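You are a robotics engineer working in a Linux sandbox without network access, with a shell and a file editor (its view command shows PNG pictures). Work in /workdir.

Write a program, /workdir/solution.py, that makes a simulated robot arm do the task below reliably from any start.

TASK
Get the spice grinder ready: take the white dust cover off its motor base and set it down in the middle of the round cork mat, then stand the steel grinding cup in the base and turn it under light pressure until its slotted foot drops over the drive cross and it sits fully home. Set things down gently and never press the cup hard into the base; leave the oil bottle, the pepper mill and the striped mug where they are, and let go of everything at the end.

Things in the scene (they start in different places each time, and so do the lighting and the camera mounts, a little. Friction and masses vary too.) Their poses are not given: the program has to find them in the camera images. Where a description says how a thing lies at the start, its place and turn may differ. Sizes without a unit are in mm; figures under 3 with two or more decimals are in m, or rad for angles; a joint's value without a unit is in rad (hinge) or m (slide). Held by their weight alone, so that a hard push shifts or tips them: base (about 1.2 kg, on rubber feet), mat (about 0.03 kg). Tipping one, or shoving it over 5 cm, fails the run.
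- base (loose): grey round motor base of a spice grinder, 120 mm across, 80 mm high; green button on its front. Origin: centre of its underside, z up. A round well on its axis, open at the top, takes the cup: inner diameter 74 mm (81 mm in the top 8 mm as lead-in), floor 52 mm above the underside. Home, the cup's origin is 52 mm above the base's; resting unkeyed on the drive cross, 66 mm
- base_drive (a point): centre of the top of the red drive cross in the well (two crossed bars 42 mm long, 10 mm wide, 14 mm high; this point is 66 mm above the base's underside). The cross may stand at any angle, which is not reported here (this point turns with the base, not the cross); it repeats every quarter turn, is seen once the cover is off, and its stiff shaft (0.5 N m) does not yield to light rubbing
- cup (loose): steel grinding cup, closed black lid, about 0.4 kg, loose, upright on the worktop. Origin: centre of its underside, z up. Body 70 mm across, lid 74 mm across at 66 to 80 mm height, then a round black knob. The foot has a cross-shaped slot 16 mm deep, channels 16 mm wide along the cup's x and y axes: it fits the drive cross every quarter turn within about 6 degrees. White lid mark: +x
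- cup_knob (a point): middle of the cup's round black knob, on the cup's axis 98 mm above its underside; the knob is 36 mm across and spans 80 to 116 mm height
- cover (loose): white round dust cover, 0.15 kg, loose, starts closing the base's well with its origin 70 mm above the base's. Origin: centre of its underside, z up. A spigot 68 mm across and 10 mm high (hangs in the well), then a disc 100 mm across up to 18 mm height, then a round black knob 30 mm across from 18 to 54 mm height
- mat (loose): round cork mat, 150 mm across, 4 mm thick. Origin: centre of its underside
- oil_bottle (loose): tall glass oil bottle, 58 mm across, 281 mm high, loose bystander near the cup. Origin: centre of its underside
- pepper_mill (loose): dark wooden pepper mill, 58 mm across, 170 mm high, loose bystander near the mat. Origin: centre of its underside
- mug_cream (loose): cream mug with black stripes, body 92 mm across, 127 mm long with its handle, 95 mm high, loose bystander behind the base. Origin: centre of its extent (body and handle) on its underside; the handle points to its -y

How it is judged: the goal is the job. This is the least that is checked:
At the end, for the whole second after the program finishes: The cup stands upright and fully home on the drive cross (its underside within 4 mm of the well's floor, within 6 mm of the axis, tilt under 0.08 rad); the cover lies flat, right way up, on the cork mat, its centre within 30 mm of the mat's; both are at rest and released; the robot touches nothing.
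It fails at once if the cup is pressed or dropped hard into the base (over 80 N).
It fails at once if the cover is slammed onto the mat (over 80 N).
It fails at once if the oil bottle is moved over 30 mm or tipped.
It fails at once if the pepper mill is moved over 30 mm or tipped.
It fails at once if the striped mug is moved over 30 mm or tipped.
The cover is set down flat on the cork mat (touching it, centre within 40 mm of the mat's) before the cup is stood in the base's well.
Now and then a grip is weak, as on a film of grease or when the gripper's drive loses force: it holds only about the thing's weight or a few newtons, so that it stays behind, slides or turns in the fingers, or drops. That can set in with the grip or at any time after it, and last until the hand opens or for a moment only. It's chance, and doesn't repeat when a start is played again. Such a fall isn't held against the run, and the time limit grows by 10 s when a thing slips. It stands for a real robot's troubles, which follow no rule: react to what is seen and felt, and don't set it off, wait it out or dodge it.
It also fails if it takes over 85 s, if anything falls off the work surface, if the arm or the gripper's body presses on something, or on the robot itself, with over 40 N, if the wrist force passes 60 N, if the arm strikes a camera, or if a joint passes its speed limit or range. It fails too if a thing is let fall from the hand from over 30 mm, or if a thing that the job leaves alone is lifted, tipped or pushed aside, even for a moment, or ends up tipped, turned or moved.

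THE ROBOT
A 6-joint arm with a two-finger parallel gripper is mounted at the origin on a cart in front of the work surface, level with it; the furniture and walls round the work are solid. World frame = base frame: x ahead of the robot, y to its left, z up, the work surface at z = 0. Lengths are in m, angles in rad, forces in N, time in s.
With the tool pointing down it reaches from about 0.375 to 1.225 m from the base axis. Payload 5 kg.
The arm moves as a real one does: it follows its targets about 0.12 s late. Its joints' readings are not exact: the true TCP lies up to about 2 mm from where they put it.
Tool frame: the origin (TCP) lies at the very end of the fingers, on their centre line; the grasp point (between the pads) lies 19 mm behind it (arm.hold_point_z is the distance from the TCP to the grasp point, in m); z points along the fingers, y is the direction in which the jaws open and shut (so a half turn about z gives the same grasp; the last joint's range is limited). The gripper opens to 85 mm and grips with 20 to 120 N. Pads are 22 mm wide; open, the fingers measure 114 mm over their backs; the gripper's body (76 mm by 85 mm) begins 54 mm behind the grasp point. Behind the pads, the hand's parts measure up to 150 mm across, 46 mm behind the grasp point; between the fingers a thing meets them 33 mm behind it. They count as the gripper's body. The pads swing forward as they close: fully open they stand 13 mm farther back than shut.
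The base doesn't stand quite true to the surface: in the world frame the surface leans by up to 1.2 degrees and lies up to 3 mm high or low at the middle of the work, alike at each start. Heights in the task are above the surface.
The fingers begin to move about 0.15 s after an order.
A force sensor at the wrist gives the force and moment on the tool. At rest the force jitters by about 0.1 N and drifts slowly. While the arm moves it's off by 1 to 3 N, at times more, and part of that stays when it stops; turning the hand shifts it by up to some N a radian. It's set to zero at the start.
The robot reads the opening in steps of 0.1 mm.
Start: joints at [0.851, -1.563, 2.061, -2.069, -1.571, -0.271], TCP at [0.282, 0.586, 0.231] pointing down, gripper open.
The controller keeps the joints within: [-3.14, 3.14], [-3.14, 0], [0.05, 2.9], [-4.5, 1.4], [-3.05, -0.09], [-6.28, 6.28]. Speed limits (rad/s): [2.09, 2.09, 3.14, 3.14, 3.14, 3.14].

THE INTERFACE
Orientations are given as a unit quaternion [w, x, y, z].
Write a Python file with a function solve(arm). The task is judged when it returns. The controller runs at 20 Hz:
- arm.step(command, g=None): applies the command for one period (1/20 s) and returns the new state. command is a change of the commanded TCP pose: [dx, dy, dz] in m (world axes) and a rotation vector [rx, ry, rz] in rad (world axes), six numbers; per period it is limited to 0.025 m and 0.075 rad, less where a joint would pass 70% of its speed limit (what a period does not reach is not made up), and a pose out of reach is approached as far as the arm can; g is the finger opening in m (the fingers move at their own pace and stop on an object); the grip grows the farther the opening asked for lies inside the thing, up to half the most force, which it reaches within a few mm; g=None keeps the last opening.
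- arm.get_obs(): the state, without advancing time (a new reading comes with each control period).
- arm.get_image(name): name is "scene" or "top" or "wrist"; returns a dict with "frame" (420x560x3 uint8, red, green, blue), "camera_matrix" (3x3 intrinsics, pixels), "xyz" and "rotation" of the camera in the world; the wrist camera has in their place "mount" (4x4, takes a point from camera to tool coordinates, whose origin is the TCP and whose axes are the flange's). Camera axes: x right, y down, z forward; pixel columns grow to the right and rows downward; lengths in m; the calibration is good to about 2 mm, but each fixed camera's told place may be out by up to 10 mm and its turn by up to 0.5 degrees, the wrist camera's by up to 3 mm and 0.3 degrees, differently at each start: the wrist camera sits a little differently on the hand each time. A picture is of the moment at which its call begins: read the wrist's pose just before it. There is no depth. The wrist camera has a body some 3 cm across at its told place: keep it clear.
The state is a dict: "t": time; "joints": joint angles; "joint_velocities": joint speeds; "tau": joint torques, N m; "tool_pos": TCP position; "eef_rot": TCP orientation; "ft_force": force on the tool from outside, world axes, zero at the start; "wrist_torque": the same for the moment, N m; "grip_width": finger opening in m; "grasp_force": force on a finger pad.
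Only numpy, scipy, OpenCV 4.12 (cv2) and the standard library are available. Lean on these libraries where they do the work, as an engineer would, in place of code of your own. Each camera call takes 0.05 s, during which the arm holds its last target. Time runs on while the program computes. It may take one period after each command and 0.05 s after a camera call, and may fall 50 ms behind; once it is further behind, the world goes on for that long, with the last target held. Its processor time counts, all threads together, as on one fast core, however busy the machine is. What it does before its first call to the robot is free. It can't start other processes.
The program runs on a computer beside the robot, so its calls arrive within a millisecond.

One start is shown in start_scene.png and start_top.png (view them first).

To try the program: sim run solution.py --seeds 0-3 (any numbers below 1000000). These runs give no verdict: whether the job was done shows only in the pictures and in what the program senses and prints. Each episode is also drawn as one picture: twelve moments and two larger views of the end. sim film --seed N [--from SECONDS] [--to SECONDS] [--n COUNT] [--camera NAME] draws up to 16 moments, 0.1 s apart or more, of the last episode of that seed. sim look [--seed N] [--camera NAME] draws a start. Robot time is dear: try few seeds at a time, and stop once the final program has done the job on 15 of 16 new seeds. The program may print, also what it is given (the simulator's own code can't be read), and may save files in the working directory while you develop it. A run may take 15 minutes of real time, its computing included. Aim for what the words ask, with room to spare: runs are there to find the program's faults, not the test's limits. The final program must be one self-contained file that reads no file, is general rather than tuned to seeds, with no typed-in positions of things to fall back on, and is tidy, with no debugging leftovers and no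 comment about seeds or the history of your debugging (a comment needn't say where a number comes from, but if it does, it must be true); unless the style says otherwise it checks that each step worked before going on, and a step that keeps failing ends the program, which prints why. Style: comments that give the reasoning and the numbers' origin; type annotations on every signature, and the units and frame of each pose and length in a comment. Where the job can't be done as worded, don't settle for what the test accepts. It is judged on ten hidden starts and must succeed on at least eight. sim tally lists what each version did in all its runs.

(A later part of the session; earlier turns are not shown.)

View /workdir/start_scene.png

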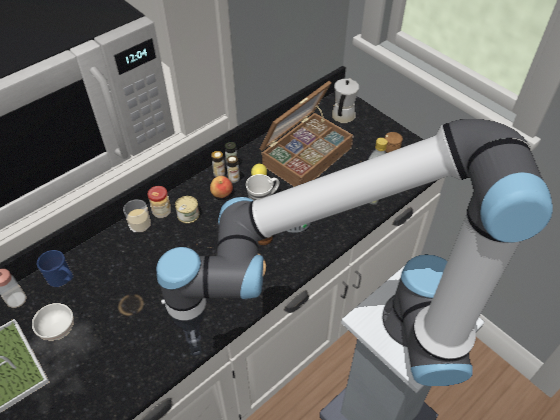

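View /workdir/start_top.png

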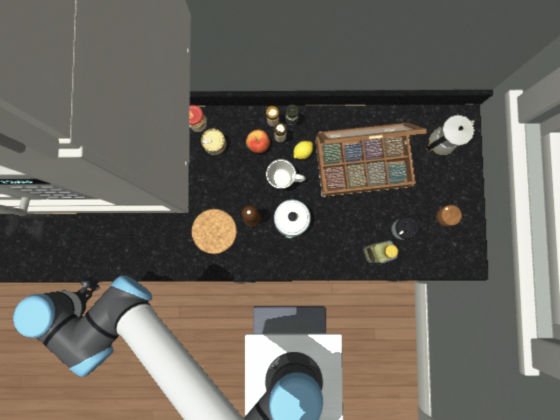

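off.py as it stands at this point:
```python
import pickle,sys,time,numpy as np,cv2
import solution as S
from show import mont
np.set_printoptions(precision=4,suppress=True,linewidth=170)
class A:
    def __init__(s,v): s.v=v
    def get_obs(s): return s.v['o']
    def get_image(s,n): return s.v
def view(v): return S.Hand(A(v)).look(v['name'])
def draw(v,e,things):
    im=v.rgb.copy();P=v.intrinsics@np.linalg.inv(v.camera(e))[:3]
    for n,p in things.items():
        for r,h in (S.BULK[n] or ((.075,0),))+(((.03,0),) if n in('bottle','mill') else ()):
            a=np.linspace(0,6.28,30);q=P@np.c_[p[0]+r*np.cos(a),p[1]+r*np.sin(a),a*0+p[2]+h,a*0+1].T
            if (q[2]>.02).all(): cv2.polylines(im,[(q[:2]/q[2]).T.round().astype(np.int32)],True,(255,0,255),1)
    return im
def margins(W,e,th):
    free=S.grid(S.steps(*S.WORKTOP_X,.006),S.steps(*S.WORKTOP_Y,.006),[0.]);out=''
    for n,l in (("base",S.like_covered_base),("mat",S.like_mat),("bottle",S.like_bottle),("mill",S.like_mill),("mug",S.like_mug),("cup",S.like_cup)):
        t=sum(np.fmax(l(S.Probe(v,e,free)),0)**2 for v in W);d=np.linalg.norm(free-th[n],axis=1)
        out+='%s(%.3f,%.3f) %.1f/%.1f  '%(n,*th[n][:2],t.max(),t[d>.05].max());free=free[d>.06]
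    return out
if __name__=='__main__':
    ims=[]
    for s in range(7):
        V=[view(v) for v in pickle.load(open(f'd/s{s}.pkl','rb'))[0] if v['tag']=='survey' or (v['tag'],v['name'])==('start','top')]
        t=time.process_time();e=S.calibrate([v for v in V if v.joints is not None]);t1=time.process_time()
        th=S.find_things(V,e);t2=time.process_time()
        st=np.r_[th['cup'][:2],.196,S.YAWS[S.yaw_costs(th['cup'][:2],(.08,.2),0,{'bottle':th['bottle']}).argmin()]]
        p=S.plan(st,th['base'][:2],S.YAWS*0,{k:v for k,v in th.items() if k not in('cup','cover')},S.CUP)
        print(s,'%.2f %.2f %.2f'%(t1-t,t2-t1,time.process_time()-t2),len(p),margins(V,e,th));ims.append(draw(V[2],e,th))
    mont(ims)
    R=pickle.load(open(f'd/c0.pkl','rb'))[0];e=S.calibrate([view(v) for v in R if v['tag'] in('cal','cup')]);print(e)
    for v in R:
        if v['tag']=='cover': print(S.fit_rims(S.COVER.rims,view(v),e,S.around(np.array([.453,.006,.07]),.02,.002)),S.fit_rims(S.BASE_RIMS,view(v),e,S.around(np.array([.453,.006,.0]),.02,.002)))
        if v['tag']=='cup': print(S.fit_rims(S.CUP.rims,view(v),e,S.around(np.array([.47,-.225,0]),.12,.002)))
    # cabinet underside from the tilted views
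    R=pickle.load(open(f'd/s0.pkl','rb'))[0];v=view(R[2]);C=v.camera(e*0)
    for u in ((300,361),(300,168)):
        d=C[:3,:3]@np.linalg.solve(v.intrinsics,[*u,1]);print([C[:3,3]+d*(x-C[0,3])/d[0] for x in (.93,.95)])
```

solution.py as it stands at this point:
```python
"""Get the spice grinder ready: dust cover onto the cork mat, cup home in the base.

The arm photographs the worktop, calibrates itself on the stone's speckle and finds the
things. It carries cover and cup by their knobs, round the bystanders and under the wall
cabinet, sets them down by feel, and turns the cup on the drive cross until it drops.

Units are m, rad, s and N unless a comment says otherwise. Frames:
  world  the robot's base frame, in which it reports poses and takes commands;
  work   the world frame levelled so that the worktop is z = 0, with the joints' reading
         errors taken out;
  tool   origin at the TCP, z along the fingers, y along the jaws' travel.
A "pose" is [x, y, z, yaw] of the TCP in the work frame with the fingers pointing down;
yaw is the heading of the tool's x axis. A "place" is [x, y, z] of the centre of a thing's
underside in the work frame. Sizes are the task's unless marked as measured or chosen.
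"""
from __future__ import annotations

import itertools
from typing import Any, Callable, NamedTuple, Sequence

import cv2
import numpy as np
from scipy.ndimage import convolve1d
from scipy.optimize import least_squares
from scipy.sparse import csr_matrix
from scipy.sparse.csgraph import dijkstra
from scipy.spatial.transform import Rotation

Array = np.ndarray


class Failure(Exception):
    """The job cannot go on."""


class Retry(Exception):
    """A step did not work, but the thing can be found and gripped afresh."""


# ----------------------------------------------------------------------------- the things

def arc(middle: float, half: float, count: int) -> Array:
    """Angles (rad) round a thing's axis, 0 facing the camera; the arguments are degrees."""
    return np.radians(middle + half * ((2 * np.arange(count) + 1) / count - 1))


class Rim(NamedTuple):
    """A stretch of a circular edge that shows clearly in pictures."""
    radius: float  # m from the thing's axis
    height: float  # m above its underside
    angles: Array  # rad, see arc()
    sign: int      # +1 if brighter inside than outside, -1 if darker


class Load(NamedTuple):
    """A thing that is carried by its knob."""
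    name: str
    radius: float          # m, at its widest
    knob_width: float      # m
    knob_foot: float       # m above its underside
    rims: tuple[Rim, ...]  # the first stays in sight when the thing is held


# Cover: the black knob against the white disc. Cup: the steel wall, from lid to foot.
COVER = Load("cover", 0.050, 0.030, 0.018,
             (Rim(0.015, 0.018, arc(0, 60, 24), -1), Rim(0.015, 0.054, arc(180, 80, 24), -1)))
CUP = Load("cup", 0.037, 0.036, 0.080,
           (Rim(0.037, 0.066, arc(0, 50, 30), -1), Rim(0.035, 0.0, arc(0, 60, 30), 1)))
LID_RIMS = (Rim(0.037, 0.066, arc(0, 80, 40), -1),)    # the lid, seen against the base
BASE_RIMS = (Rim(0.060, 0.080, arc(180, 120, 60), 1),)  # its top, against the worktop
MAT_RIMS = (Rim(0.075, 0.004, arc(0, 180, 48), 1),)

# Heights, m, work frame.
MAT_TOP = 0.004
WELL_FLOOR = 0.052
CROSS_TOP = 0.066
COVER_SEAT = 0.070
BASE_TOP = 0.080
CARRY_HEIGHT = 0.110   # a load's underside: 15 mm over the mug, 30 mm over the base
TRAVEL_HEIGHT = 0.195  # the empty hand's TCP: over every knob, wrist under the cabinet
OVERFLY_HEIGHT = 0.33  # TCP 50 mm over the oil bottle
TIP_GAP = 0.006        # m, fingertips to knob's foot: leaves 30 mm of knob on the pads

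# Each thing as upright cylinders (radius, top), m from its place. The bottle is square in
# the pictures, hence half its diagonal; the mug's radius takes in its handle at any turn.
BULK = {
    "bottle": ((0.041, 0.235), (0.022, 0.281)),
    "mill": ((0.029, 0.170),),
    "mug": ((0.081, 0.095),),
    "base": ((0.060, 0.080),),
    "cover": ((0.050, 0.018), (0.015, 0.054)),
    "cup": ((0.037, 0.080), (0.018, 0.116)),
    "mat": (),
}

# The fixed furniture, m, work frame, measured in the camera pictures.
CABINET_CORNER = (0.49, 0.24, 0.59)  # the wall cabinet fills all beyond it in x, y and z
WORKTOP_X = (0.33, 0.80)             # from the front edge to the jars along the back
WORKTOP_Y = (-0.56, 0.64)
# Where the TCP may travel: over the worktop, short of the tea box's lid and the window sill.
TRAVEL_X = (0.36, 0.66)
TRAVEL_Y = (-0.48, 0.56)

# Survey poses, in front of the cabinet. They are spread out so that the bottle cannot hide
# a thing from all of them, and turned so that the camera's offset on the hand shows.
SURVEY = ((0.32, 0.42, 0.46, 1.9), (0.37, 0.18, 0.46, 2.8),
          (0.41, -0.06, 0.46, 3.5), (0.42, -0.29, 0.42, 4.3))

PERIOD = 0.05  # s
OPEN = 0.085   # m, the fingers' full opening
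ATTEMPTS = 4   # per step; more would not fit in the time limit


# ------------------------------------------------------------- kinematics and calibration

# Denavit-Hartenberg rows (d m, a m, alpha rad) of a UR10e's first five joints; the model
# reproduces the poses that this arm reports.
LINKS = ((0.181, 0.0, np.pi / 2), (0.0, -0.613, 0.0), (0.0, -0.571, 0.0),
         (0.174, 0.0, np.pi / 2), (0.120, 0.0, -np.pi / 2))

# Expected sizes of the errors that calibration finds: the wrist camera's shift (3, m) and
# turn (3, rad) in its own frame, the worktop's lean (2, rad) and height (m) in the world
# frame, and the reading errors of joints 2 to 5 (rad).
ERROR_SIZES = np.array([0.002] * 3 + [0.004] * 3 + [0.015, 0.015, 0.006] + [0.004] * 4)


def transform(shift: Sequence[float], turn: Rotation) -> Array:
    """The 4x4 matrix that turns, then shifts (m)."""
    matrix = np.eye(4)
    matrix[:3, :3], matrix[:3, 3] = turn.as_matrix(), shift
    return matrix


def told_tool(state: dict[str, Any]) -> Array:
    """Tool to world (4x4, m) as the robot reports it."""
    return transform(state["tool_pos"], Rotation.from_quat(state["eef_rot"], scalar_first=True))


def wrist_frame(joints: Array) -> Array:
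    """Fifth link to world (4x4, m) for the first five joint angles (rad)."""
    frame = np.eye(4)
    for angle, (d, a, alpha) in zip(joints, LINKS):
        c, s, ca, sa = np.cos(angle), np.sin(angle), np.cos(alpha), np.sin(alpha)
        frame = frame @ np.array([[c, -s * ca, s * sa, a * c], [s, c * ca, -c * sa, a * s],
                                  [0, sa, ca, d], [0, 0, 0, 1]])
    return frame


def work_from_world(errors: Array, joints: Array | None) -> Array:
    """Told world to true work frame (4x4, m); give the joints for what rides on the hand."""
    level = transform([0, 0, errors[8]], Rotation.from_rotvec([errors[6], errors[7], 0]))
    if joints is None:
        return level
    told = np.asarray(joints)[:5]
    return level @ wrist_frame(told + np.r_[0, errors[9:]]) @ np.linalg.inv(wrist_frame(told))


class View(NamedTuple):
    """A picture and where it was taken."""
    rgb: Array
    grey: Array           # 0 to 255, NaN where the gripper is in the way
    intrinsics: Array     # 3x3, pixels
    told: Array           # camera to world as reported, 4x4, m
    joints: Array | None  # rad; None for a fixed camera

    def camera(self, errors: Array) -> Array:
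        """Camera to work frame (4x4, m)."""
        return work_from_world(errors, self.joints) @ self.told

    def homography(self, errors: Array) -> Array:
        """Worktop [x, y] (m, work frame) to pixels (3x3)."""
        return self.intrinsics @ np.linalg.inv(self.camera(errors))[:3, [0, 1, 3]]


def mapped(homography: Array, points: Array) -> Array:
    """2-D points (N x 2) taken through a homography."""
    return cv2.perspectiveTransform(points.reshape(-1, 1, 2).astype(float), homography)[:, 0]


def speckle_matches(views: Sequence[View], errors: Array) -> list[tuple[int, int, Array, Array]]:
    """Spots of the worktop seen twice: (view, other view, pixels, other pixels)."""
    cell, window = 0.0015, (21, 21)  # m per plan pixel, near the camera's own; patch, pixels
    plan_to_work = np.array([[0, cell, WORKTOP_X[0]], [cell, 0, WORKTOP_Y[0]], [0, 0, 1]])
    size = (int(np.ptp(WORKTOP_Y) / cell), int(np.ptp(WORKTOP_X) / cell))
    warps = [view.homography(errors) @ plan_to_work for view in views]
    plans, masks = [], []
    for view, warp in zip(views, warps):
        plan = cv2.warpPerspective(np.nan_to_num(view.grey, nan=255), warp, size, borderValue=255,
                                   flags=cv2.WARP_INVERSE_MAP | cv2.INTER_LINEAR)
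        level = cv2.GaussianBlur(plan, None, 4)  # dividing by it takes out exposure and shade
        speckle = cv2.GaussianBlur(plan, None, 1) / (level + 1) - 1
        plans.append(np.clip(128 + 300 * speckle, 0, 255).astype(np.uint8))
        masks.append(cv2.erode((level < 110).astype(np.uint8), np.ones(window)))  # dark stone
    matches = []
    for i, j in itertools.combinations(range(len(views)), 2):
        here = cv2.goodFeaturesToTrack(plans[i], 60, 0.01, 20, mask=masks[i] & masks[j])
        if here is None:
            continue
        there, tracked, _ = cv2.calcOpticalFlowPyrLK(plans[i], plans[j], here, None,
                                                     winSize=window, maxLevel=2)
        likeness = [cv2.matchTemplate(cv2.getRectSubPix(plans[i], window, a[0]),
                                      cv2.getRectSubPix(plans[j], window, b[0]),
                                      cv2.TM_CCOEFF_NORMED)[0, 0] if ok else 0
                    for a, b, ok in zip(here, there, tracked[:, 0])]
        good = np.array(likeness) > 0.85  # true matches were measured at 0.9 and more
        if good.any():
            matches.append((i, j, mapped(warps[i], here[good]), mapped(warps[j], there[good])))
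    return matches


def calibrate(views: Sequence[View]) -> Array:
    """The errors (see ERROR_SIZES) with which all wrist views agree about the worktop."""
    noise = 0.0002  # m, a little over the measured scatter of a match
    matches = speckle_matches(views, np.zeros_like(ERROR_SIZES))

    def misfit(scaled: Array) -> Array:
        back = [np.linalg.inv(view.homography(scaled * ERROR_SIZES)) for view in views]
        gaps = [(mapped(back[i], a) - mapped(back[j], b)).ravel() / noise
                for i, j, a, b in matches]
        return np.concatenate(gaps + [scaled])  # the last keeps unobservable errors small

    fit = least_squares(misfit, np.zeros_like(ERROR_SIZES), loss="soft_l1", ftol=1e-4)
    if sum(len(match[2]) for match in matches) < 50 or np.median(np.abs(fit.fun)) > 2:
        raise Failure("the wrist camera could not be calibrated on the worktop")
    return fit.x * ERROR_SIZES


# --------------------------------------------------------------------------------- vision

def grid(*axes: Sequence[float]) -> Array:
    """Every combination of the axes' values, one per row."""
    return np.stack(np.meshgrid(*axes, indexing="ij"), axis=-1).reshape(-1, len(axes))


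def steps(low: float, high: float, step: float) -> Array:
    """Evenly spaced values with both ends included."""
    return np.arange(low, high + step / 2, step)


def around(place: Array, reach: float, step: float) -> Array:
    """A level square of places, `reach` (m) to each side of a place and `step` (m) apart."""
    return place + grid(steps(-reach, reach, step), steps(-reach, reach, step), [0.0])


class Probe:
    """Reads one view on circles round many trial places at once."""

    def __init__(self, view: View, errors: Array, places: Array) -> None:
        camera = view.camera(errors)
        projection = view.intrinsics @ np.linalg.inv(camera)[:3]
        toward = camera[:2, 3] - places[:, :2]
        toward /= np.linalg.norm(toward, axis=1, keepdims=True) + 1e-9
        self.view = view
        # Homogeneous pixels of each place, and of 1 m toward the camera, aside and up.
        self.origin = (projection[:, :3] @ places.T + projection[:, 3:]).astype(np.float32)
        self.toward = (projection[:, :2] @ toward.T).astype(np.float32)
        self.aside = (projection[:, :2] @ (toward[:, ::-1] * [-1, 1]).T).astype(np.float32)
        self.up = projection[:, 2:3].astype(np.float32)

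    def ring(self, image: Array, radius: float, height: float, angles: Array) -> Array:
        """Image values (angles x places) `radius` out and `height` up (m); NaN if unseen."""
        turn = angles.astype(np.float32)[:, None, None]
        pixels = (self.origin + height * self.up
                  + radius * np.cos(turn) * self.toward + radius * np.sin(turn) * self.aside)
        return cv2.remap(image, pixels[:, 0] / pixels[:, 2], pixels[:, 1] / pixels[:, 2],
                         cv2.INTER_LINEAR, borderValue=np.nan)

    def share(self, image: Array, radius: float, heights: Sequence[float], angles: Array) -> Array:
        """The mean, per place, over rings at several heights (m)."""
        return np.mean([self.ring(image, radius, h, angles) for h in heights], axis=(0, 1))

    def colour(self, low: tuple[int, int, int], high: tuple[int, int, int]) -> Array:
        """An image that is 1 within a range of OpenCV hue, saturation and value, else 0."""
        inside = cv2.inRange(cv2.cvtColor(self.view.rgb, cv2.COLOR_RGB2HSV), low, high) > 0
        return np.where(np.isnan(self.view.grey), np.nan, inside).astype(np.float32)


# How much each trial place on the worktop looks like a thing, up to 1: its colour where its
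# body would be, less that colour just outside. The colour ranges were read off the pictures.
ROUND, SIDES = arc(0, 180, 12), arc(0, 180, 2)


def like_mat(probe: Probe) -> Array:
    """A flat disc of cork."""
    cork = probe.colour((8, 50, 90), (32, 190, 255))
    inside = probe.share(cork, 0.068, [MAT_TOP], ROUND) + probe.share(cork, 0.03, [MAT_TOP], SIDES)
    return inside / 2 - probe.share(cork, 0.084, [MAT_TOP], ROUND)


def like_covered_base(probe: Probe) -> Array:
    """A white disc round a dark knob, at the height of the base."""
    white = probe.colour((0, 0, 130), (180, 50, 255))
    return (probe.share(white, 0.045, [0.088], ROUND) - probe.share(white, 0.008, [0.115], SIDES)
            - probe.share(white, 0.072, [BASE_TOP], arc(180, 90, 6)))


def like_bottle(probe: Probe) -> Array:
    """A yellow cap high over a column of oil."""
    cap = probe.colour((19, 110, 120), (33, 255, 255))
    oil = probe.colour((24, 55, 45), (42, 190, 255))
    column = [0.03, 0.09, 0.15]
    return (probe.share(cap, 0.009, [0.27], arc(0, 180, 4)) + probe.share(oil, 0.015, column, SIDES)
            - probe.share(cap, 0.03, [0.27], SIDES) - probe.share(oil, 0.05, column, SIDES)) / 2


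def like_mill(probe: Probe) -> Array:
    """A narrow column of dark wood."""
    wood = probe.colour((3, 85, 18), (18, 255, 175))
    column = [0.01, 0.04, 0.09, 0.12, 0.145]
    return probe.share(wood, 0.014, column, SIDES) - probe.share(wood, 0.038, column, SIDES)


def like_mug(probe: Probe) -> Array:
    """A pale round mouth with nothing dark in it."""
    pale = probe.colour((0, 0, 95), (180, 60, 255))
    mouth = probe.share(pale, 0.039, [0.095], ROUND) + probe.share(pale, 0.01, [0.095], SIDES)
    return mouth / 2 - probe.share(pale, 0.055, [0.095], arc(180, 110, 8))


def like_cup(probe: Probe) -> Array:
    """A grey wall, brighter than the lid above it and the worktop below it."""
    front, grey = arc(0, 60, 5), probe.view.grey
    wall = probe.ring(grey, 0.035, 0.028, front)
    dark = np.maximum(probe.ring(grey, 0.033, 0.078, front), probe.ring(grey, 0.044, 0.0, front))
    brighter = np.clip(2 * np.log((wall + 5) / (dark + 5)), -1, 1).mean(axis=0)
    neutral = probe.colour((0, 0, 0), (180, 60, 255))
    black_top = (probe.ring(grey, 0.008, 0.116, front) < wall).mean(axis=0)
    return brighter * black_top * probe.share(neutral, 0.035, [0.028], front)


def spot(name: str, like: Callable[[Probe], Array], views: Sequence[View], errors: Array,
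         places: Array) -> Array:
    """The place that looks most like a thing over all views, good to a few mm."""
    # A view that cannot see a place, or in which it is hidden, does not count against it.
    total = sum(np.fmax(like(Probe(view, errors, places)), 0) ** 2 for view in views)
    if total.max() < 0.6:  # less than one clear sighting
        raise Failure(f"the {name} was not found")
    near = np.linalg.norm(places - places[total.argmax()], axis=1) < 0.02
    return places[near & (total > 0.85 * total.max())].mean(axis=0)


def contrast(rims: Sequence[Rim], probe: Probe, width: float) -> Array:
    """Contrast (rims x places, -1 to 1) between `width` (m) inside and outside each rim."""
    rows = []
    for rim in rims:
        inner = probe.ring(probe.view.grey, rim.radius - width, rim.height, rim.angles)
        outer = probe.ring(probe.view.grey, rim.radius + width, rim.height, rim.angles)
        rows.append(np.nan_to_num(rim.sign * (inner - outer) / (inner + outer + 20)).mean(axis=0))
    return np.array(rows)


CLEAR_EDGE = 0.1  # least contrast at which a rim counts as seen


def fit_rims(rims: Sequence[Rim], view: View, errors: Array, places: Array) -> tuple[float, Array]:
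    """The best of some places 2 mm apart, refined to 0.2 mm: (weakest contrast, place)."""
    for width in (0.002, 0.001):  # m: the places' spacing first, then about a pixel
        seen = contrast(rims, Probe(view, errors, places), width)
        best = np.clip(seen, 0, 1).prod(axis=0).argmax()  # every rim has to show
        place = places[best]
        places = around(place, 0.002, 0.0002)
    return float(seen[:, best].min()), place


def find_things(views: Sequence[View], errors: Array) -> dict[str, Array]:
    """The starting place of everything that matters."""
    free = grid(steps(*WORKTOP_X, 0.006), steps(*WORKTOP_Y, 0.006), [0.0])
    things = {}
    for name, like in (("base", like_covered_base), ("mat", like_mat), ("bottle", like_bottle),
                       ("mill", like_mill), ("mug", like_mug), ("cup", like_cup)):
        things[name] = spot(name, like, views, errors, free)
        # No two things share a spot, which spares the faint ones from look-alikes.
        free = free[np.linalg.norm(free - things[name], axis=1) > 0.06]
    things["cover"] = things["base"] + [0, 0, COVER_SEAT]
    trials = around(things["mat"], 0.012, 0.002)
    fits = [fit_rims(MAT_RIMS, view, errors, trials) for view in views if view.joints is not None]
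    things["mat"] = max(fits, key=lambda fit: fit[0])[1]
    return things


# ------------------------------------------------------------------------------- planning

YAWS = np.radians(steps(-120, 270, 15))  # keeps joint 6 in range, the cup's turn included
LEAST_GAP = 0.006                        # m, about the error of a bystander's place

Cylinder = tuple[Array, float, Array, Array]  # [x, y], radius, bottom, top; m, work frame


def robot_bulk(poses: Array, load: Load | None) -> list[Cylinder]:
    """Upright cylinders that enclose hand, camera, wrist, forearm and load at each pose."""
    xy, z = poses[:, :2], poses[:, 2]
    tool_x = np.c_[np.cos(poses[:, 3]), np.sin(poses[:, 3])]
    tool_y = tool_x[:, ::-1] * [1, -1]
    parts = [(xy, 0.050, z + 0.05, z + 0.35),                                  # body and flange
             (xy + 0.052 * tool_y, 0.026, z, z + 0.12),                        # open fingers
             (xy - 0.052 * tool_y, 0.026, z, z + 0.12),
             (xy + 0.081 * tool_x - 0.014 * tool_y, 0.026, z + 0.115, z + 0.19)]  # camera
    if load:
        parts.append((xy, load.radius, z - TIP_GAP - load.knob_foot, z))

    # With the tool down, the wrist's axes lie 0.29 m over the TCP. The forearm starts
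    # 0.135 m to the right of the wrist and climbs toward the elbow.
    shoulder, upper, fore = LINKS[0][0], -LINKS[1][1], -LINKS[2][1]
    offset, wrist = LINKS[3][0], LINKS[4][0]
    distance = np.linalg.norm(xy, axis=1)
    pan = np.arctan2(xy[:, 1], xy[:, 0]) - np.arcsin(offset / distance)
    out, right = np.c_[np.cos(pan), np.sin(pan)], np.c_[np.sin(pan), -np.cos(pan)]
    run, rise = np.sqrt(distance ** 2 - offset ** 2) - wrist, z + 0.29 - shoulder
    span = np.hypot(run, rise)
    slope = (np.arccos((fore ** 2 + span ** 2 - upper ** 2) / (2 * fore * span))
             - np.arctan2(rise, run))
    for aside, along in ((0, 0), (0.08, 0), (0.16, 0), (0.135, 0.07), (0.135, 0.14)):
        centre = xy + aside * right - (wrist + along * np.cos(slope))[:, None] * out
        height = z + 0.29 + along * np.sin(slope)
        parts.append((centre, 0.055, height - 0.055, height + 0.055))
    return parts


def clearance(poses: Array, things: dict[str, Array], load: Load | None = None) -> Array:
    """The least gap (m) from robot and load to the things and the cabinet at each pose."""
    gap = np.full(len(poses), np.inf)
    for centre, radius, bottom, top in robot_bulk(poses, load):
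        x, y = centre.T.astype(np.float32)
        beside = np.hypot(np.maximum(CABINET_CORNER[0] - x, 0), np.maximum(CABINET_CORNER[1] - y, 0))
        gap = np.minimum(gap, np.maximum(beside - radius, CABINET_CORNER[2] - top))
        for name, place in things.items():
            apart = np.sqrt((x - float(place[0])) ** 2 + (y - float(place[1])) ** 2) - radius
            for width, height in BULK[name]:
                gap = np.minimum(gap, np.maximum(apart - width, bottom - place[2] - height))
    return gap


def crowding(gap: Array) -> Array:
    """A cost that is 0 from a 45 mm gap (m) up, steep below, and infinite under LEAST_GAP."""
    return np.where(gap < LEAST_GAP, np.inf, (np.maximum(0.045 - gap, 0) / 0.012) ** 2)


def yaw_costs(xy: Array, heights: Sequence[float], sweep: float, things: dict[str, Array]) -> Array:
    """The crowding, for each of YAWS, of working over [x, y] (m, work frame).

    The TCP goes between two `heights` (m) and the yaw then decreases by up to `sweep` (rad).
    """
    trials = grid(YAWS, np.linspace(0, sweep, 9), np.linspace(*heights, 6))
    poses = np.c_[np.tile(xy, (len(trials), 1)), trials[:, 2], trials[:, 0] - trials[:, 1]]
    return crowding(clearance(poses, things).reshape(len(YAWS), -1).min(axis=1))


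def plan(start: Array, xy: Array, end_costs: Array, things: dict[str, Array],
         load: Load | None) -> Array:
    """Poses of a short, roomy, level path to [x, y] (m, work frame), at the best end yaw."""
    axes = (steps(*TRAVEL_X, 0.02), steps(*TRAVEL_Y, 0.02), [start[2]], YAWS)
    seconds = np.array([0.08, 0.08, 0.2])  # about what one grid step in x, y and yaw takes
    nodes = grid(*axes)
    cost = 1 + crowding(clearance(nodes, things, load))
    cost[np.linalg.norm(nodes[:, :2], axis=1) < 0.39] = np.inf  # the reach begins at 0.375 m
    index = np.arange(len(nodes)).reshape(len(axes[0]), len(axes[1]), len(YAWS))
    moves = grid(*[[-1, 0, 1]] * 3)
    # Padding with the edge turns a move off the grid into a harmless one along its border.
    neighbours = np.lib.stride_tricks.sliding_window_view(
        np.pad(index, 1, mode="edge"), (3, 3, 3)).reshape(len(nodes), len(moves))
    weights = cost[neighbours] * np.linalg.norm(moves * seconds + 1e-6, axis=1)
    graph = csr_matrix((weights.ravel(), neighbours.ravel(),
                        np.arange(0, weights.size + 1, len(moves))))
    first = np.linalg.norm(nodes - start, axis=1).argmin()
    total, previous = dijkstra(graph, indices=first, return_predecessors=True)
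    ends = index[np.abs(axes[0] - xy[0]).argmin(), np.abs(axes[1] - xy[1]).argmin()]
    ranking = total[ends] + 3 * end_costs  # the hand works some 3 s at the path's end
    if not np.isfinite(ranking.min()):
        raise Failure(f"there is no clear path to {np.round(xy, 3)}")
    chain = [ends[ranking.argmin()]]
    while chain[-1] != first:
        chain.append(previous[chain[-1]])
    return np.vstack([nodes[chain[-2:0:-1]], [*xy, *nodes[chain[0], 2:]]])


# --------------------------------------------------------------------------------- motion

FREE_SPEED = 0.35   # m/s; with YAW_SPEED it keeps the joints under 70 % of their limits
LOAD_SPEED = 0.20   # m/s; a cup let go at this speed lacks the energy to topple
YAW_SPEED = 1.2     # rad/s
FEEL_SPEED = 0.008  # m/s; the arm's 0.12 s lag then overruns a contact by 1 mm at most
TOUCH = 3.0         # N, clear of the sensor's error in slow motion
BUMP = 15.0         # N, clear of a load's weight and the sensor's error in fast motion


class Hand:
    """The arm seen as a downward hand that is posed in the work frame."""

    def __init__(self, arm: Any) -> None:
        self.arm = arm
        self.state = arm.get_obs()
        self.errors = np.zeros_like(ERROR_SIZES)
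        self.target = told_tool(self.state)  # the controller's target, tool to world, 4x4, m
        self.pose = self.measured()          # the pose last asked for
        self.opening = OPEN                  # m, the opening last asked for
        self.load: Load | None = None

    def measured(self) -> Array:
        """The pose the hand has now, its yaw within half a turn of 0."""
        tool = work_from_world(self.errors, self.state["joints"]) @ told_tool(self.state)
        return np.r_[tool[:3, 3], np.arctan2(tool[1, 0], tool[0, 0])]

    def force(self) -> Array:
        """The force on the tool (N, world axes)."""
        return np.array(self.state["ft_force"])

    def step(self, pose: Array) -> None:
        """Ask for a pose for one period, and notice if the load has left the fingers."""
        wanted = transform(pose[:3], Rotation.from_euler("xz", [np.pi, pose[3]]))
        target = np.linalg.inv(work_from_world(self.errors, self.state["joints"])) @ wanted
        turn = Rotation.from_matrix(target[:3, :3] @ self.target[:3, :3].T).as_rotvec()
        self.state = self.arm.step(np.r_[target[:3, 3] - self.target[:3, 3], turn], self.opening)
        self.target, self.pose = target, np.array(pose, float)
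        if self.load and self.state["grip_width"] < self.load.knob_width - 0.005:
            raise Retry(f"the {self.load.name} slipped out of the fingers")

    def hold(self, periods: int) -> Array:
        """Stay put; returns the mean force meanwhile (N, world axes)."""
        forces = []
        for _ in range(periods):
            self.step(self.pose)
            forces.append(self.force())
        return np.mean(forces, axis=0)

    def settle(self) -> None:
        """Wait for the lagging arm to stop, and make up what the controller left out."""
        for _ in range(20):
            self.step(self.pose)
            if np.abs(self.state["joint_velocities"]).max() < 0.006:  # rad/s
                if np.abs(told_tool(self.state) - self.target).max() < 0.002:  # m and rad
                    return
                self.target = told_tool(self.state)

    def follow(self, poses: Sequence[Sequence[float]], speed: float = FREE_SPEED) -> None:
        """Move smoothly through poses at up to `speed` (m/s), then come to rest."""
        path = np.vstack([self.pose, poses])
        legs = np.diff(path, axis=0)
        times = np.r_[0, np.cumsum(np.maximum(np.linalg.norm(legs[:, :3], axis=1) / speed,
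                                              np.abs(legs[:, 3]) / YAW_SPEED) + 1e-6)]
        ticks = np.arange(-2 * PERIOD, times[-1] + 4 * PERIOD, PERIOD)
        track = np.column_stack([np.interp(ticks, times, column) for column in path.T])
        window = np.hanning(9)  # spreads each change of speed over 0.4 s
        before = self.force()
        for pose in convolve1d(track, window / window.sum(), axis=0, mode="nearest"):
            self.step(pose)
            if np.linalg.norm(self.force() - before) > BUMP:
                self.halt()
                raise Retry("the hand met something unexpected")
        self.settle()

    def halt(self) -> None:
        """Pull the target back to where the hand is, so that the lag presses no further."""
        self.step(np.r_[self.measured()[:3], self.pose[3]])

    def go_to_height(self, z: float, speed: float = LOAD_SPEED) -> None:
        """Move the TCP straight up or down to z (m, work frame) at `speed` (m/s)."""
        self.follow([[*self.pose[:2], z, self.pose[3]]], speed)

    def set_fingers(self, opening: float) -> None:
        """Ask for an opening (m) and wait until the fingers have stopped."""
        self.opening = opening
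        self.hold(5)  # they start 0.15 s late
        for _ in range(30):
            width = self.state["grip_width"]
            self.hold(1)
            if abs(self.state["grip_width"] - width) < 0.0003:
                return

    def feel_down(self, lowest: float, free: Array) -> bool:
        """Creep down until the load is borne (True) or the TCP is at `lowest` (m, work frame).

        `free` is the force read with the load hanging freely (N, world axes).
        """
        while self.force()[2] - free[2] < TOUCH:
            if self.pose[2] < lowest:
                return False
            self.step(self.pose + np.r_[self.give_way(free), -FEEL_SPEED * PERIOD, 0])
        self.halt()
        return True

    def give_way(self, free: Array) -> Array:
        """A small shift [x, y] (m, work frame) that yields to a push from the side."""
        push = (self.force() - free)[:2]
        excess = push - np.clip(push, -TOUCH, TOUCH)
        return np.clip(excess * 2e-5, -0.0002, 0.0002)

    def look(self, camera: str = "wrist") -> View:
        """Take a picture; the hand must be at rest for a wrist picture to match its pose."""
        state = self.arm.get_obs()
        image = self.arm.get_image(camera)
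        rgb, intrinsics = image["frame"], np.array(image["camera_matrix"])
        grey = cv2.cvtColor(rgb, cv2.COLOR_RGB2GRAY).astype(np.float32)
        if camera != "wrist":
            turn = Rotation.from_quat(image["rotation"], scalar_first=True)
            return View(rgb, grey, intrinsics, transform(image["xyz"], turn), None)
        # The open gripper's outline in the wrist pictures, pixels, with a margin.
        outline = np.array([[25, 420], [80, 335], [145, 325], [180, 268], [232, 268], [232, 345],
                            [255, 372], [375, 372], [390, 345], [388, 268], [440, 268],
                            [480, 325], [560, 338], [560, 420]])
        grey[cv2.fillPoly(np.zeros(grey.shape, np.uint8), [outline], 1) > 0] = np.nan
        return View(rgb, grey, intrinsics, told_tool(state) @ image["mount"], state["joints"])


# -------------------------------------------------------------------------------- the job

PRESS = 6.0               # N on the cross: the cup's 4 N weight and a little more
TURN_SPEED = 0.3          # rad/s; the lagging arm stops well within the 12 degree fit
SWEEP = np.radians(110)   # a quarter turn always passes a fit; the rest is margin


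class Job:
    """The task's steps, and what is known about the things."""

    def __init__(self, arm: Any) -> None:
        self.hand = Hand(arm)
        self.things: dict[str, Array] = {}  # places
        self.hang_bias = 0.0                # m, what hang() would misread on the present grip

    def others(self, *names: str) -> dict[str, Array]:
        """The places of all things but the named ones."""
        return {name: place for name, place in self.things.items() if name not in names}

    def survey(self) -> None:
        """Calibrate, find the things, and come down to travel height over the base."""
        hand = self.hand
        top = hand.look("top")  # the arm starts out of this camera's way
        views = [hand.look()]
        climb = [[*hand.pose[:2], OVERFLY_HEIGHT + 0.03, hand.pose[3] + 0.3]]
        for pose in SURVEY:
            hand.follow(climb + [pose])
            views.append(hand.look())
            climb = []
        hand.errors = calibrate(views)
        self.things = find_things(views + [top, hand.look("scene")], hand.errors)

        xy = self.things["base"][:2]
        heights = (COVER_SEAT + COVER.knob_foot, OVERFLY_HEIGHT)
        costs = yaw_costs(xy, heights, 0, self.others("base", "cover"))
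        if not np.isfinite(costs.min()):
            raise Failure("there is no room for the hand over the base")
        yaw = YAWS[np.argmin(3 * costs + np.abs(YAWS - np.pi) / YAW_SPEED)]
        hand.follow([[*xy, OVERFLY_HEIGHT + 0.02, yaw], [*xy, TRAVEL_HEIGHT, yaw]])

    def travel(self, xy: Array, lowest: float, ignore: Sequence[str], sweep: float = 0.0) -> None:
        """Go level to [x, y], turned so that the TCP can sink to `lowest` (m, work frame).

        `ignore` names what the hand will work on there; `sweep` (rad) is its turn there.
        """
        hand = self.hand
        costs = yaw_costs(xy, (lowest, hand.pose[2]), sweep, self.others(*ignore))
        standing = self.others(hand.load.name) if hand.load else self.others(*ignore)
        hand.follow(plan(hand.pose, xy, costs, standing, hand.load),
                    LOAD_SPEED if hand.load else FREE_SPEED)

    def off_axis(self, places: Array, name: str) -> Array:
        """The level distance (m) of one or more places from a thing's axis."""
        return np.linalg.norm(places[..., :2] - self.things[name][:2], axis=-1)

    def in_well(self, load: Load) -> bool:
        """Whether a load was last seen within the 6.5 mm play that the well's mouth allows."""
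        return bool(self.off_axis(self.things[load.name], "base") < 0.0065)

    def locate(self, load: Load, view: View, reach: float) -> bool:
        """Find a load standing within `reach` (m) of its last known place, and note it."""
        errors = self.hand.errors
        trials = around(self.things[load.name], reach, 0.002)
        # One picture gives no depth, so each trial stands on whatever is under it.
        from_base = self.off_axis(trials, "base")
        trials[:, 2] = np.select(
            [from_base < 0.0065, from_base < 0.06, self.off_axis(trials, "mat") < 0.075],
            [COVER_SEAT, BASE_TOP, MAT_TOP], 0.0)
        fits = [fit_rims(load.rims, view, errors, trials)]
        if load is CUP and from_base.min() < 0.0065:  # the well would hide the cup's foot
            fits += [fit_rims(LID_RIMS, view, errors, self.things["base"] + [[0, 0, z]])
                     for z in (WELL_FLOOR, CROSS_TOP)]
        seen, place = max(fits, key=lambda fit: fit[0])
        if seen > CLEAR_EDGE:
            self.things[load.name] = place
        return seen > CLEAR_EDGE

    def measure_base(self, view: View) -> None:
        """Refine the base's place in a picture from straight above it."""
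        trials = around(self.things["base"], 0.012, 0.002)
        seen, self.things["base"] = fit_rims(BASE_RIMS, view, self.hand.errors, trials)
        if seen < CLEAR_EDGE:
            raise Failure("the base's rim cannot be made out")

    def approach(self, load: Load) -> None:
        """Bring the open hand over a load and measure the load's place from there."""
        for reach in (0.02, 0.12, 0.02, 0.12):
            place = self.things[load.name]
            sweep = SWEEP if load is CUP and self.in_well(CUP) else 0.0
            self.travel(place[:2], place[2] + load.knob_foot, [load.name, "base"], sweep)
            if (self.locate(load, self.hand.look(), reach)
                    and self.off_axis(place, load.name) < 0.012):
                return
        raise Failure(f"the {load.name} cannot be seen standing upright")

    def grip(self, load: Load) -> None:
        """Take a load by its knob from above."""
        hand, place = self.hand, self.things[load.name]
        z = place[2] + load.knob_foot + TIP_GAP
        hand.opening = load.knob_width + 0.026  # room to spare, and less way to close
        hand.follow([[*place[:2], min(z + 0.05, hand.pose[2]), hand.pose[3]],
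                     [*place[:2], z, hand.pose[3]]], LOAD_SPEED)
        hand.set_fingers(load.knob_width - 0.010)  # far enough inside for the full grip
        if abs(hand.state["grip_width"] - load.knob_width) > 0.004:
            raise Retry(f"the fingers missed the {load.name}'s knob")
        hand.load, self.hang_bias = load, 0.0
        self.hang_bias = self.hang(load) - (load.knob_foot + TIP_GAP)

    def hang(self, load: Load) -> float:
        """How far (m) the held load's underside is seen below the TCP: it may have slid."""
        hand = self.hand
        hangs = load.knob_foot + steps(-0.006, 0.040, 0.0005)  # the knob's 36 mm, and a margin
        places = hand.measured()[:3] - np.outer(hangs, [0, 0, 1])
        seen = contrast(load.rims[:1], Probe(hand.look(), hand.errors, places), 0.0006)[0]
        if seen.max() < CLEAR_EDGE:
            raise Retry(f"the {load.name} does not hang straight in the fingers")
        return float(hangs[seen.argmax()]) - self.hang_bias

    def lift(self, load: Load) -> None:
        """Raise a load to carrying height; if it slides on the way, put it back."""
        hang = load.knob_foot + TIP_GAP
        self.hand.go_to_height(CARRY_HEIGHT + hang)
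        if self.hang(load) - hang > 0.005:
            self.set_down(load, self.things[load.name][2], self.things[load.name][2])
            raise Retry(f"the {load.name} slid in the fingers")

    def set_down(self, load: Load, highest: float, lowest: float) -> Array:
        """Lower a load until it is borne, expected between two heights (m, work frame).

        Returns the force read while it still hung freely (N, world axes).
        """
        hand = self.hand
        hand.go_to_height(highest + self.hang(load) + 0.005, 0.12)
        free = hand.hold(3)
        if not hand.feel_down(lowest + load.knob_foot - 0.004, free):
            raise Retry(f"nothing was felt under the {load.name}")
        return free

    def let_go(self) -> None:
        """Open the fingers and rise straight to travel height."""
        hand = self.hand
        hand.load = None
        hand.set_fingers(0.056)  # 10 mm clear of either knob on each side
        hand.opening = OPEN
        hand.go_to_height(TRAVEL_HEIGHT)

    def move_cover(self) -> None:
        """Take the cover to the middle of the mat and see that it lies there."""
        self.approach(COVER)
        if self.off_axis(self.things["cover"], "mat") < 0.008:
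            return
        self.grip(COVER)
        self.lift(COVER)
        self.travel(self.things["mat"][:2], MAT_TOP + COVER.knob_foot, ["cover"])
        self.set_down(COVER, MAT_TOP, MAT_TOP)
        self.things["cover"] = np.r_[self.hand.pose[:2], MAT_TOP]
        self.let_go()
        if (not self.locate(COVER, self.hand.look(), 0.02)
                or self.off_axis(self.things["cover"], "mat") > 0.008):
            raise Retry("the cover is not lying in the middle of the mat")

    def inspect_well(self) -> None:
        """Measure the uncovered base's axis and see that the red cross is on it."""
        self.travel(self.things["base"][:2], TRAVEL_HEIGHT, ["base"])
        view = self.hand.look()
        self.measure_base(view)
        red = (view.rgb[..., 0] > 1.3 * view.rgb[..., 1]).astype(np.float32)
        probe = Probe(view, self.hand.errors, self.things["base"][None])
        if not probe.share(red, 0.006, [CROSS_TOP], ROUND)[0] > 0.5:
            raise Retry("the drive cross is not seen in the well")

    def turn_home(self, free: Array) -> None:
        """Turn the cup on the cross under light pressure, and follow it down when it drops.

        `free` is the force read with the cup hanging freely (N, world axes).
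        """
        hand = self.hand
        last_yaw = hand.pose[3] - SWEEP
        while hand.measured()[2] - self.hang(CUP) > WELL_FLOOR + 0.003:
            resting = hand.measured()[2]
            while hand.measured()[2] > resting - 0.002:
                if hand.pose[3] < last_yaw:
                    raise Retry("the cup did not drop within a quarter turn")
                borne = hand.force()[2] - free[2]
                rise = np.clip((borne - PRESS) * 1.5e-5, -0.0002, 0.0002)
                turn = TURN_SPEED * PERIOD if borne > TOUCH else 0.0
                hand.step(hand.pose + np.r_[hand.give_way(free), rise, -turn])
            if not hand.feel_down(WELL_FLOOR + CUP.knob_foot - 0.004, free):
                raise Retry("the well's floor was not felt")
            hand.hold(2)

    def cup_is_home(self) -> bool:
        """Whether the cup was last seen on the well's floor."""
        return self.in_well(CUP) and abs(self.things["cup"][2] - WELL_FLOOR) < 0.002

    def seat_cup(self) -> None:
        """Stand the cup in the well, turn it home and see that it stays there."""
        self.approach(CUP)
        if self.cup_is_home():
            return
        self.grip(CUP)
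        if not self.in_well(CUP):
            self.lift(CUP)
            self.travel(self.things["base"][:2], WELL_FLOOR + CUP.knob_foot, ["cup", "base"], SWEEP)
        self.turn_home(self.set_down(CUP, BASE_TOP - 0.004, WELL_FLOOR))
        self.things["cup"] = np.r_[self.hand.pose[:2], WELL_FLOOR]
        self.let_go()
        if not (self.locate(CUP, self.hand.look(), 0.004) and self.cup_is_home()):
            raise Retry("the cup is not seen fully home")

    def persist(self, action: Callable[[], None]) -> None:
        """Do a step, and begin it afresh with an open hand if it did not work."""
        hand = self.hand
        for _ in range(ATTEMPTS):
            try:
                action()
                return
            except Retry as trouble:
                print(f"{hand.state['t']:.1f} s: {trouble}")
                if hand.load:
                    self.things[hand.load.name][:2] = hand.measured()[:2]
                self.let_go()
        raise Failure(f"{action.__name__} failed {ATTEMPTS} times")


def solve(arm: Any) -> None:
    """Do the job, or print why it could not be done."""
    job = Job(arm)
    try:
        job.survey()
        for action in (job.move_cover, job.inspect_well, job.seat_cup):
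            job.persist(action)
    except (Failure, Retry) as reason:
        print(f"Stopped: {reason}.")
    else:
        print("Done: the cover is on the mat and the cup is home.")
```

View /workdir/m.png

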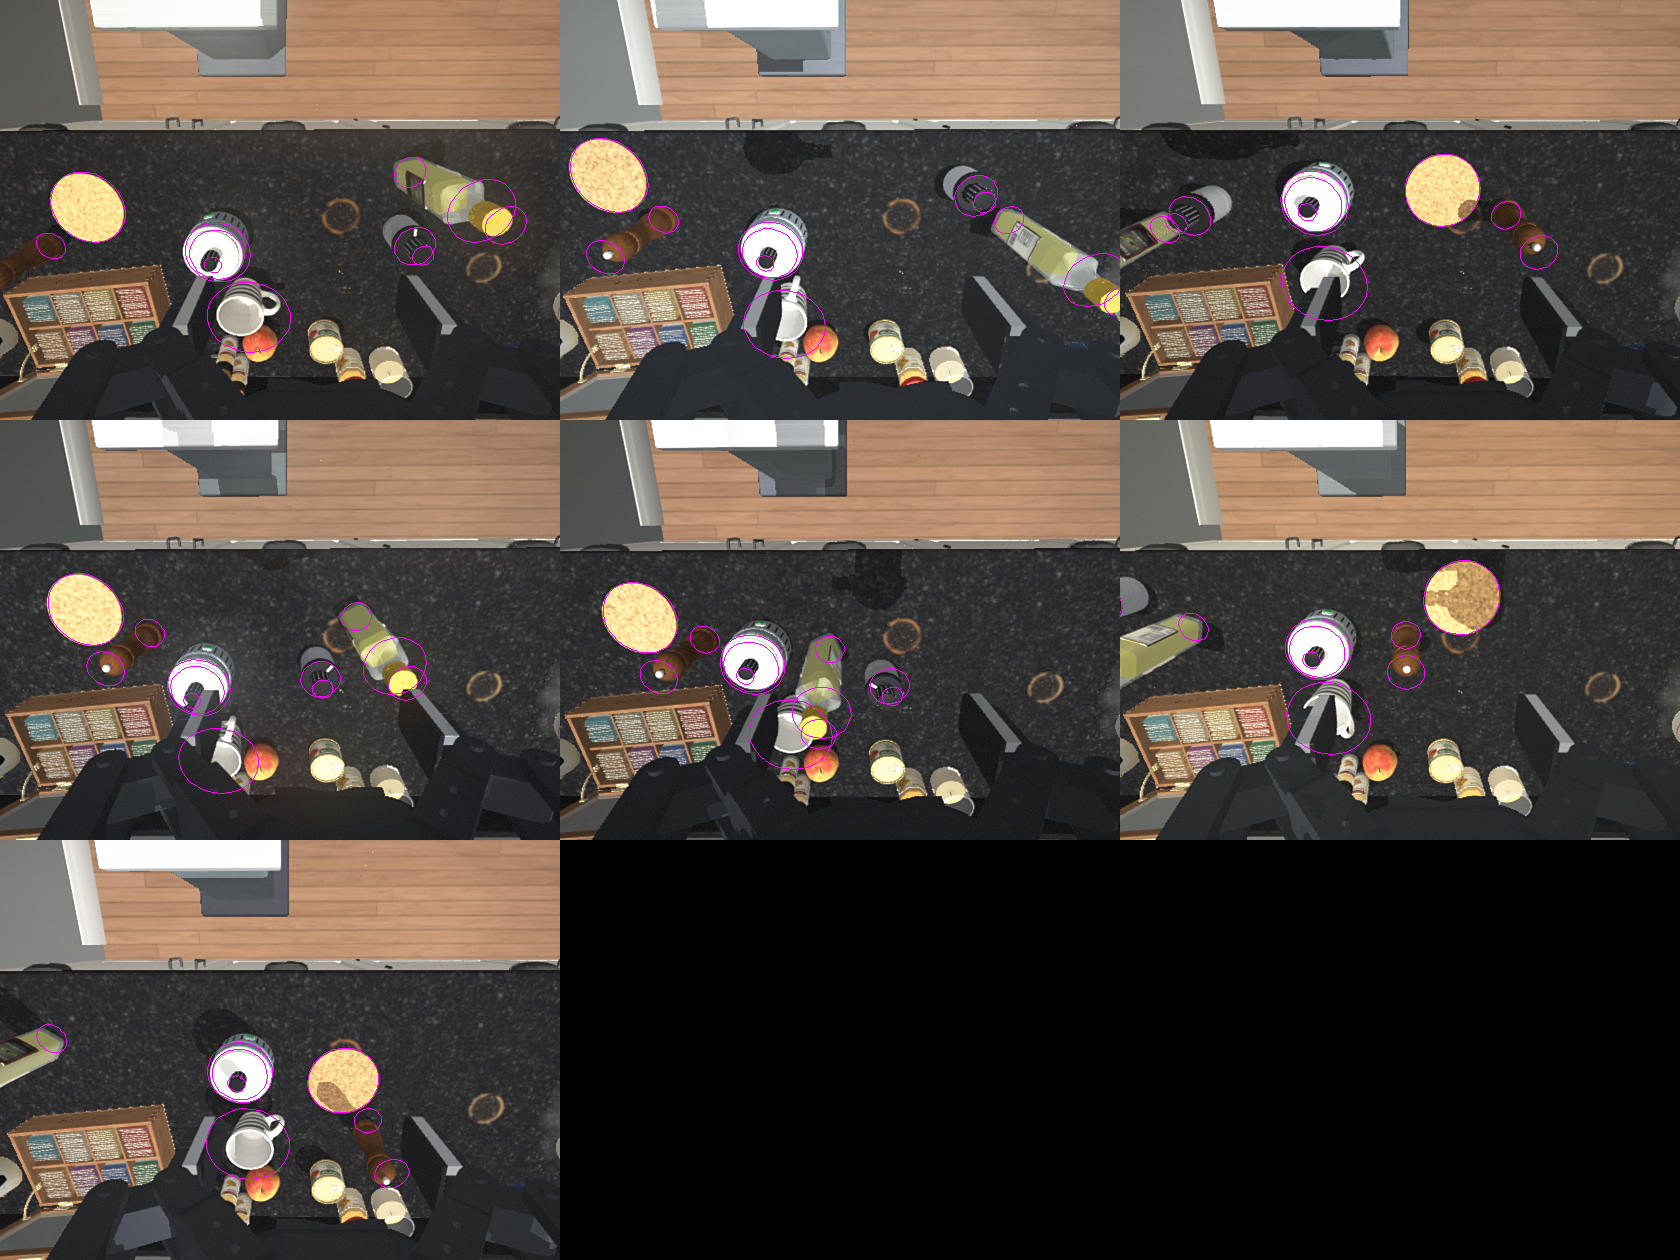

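```bash
cd /workdir; python3 - <<'E'
s=open('solution.py').read()
s=s.replace('''        return work_from_world(errors, self.joints) @ self.told
''','''        camera = work_from_world(errors, self.joints) @ self.told
        if self.joints is None:
            return camera
        return camera @ transform(errors[:3], Rotation.from_rotvec(errors[3:6]))
''').replace("WORKTOP_X = (0.33, 0.80)","WORKTOP_X = (0.33, 0.76)")
open('solution.py','w').write(s)
E
sed -i "s/out+='%s(%.3f,%.3f) %.1f\/%.1f  '%(n,\*th\[n\]\[:2\],t.max(),t\[d>.05\].max())/out+='%s(%.3f,%.3f) %.1f\/%.1f@%.2f,%.2f  '%(n,*th[n][:2],t.max(),t[d>.05].max(),*free[d>.05][t[d>.05].argmax()][:2])/" off.py; python3 off.py
```

```text
0 0.12 0.17 0.03 18 base(0.540,0.052) 2.0/0.4@0.71,0.08  mat(0.472,-0.230) 2.2/0.8@0.67,-0.13  bottle(0.396,0.418) 3.3/0.7@0.71,-0.01  mill(0.557,-0.330) 1.5/1.4@0.52,-0.48  mug(0.669,0.097) 1.8/1.3@0.65,-0.30  cup(0.518,0.410) 1.1/0.3@0.58,-0.01  
1 0.12 0.15 0.02 18 base(0.534,0.034) 2.7/0.4@0.71,0.03  mat(0.406,-0.298) 2.7/0.9@0.65,-0.13  bottle(0.505,0.510) 2.0/0.7@0.73,-0.03  mill(0.497,-0.205) 3.0/1.2@0.46,-0.17  mug(0.695,0.046) 1.5/0.9@0.68,-0.31  cup(0.423,0.400) 2.0/0.3@0.75,-0.48  
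2 0.11 0.15 0.02 11 base(0.438,0.006) 3.2/0.4@0.62,0.02  mat(0.437,0.243) 3.5/0.8@0.74,-0.06  bottle(0.525,-0.341) 1.6/0.8@0.50,-0.30  mill(0.491,0.377) 3.1/0.9@0.54,-0.50  mug(0.597,0.019) 2.9/1.0@0.58,-0.42  cup(0.462,-0.224) 2.0/0.6@0.44,-0.18  
3 0.11 0.15 0.02 12 base(0.561,0.007) 2.6/0.3@0.61,0.05  mat(0.433,-0.236) 3.0/0.7@0.50,0.32  bottle(0.447,0.313) 2.7/0.7@0.71,-0.03  mill(0.487,-0.112) 3.7/1.0@0.46,-0.07  mug(0.729,0.037) 2.2/1.1@0.65,-0.31  cup(0.546,0.232) 1.6/0.3@0.58,-0.06  
4 0.11 0.15 0.02 22 base(0.519,-0.002) 2.3/0.4@0.58,-0.03  mat(0.454,-0.249) 2.5/0.7@0.42,-0.21  bottle(0.519,0.136) 2.1/0.7@0.73,-0.03  mill(0.501,-0.125) 3.1/1.2@0.46,-0.09  mug(0.674,0.062) 1.2/0.8@0.71,-0.14  cup(0.558,0.261) 1.0/0.3@0.76,-0.48  
5 0.11 0.14 0.02 32 base(0.492,0.016) 2.9/0.4@0.68,0.02  mat(0.414,0.284) 3.7/0.8@0.74,-0.06  bottle(0.474,-0.267) 2.6/0.6@0.72,-0.02  mill(0.491,0.174) 4.6/0.9@0.53,-0.48  mug(0.630,0.025) 2.3/1.4@0.67,-0.31  cup(0.399,-0.363) 1.1/0.3@0.71,-0.33  
6 0.11 0.15 0.03 33 base(0.498,0.082) 4.1/0.3@0.47,0.03  mat(0.550,0.290) 3.0/0.8@0.58,-0.52  bottle(0.458,-0.313) 2.6/0.7@0.71,-0.03  mill(0.645,0.352) 1.9/1.4@0.52,-0.49  mug(0.646,0.098) 1.9/1.0@0.65,-0.29  cup(0.426,-0.452) 2.7/0.5@0.76,-0.49  
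[ 0.001  -0.0027 -0.0011 -0.0004 -0.0031  0.0052 -0.0057 -0.0047 -0.0108  0.0002 -0.0103  0.0155  0.0015]
(0.17404837906360626, array([0.4442, 0.0052, 0.07  ])) (0.284310519695282, array([0.4436, 0.0014, 0.    ]))
(0.22931785881519318, array([0.4434, 0.0024, 0.07  ])) (0.29335567355155945, array([0.4452, 0.0026, 0.    ]))
(0.24822694063186646, array([0.4406, 0.0042, 0.07  ])) (0.2972670793533325, array([0.444 , 0.0098, 0.    ]))
(0.19105017185211182, array([0.4426, 0.0024, 0.07  ])) (0.26337501406669617, array([0.4388, 0.008 , 0.    ]))
(0.4248961806297302, array([ 0.4664, -0.2234,  0.    ]))
(0.3966618776321411, array([ 0.4658, -0.2242,  0.    ]))
(0.39586570858955383, array([ 0.465 , -0.2242,  0.    ]))
[array([0.93  , 0.6038, 0.5896]), array([0.95  , 0.6047, 0.5935])]
[array([0.93  , 0.6147, 0.1007]), array([0.95  , 0.6159, 0.0926])]
```

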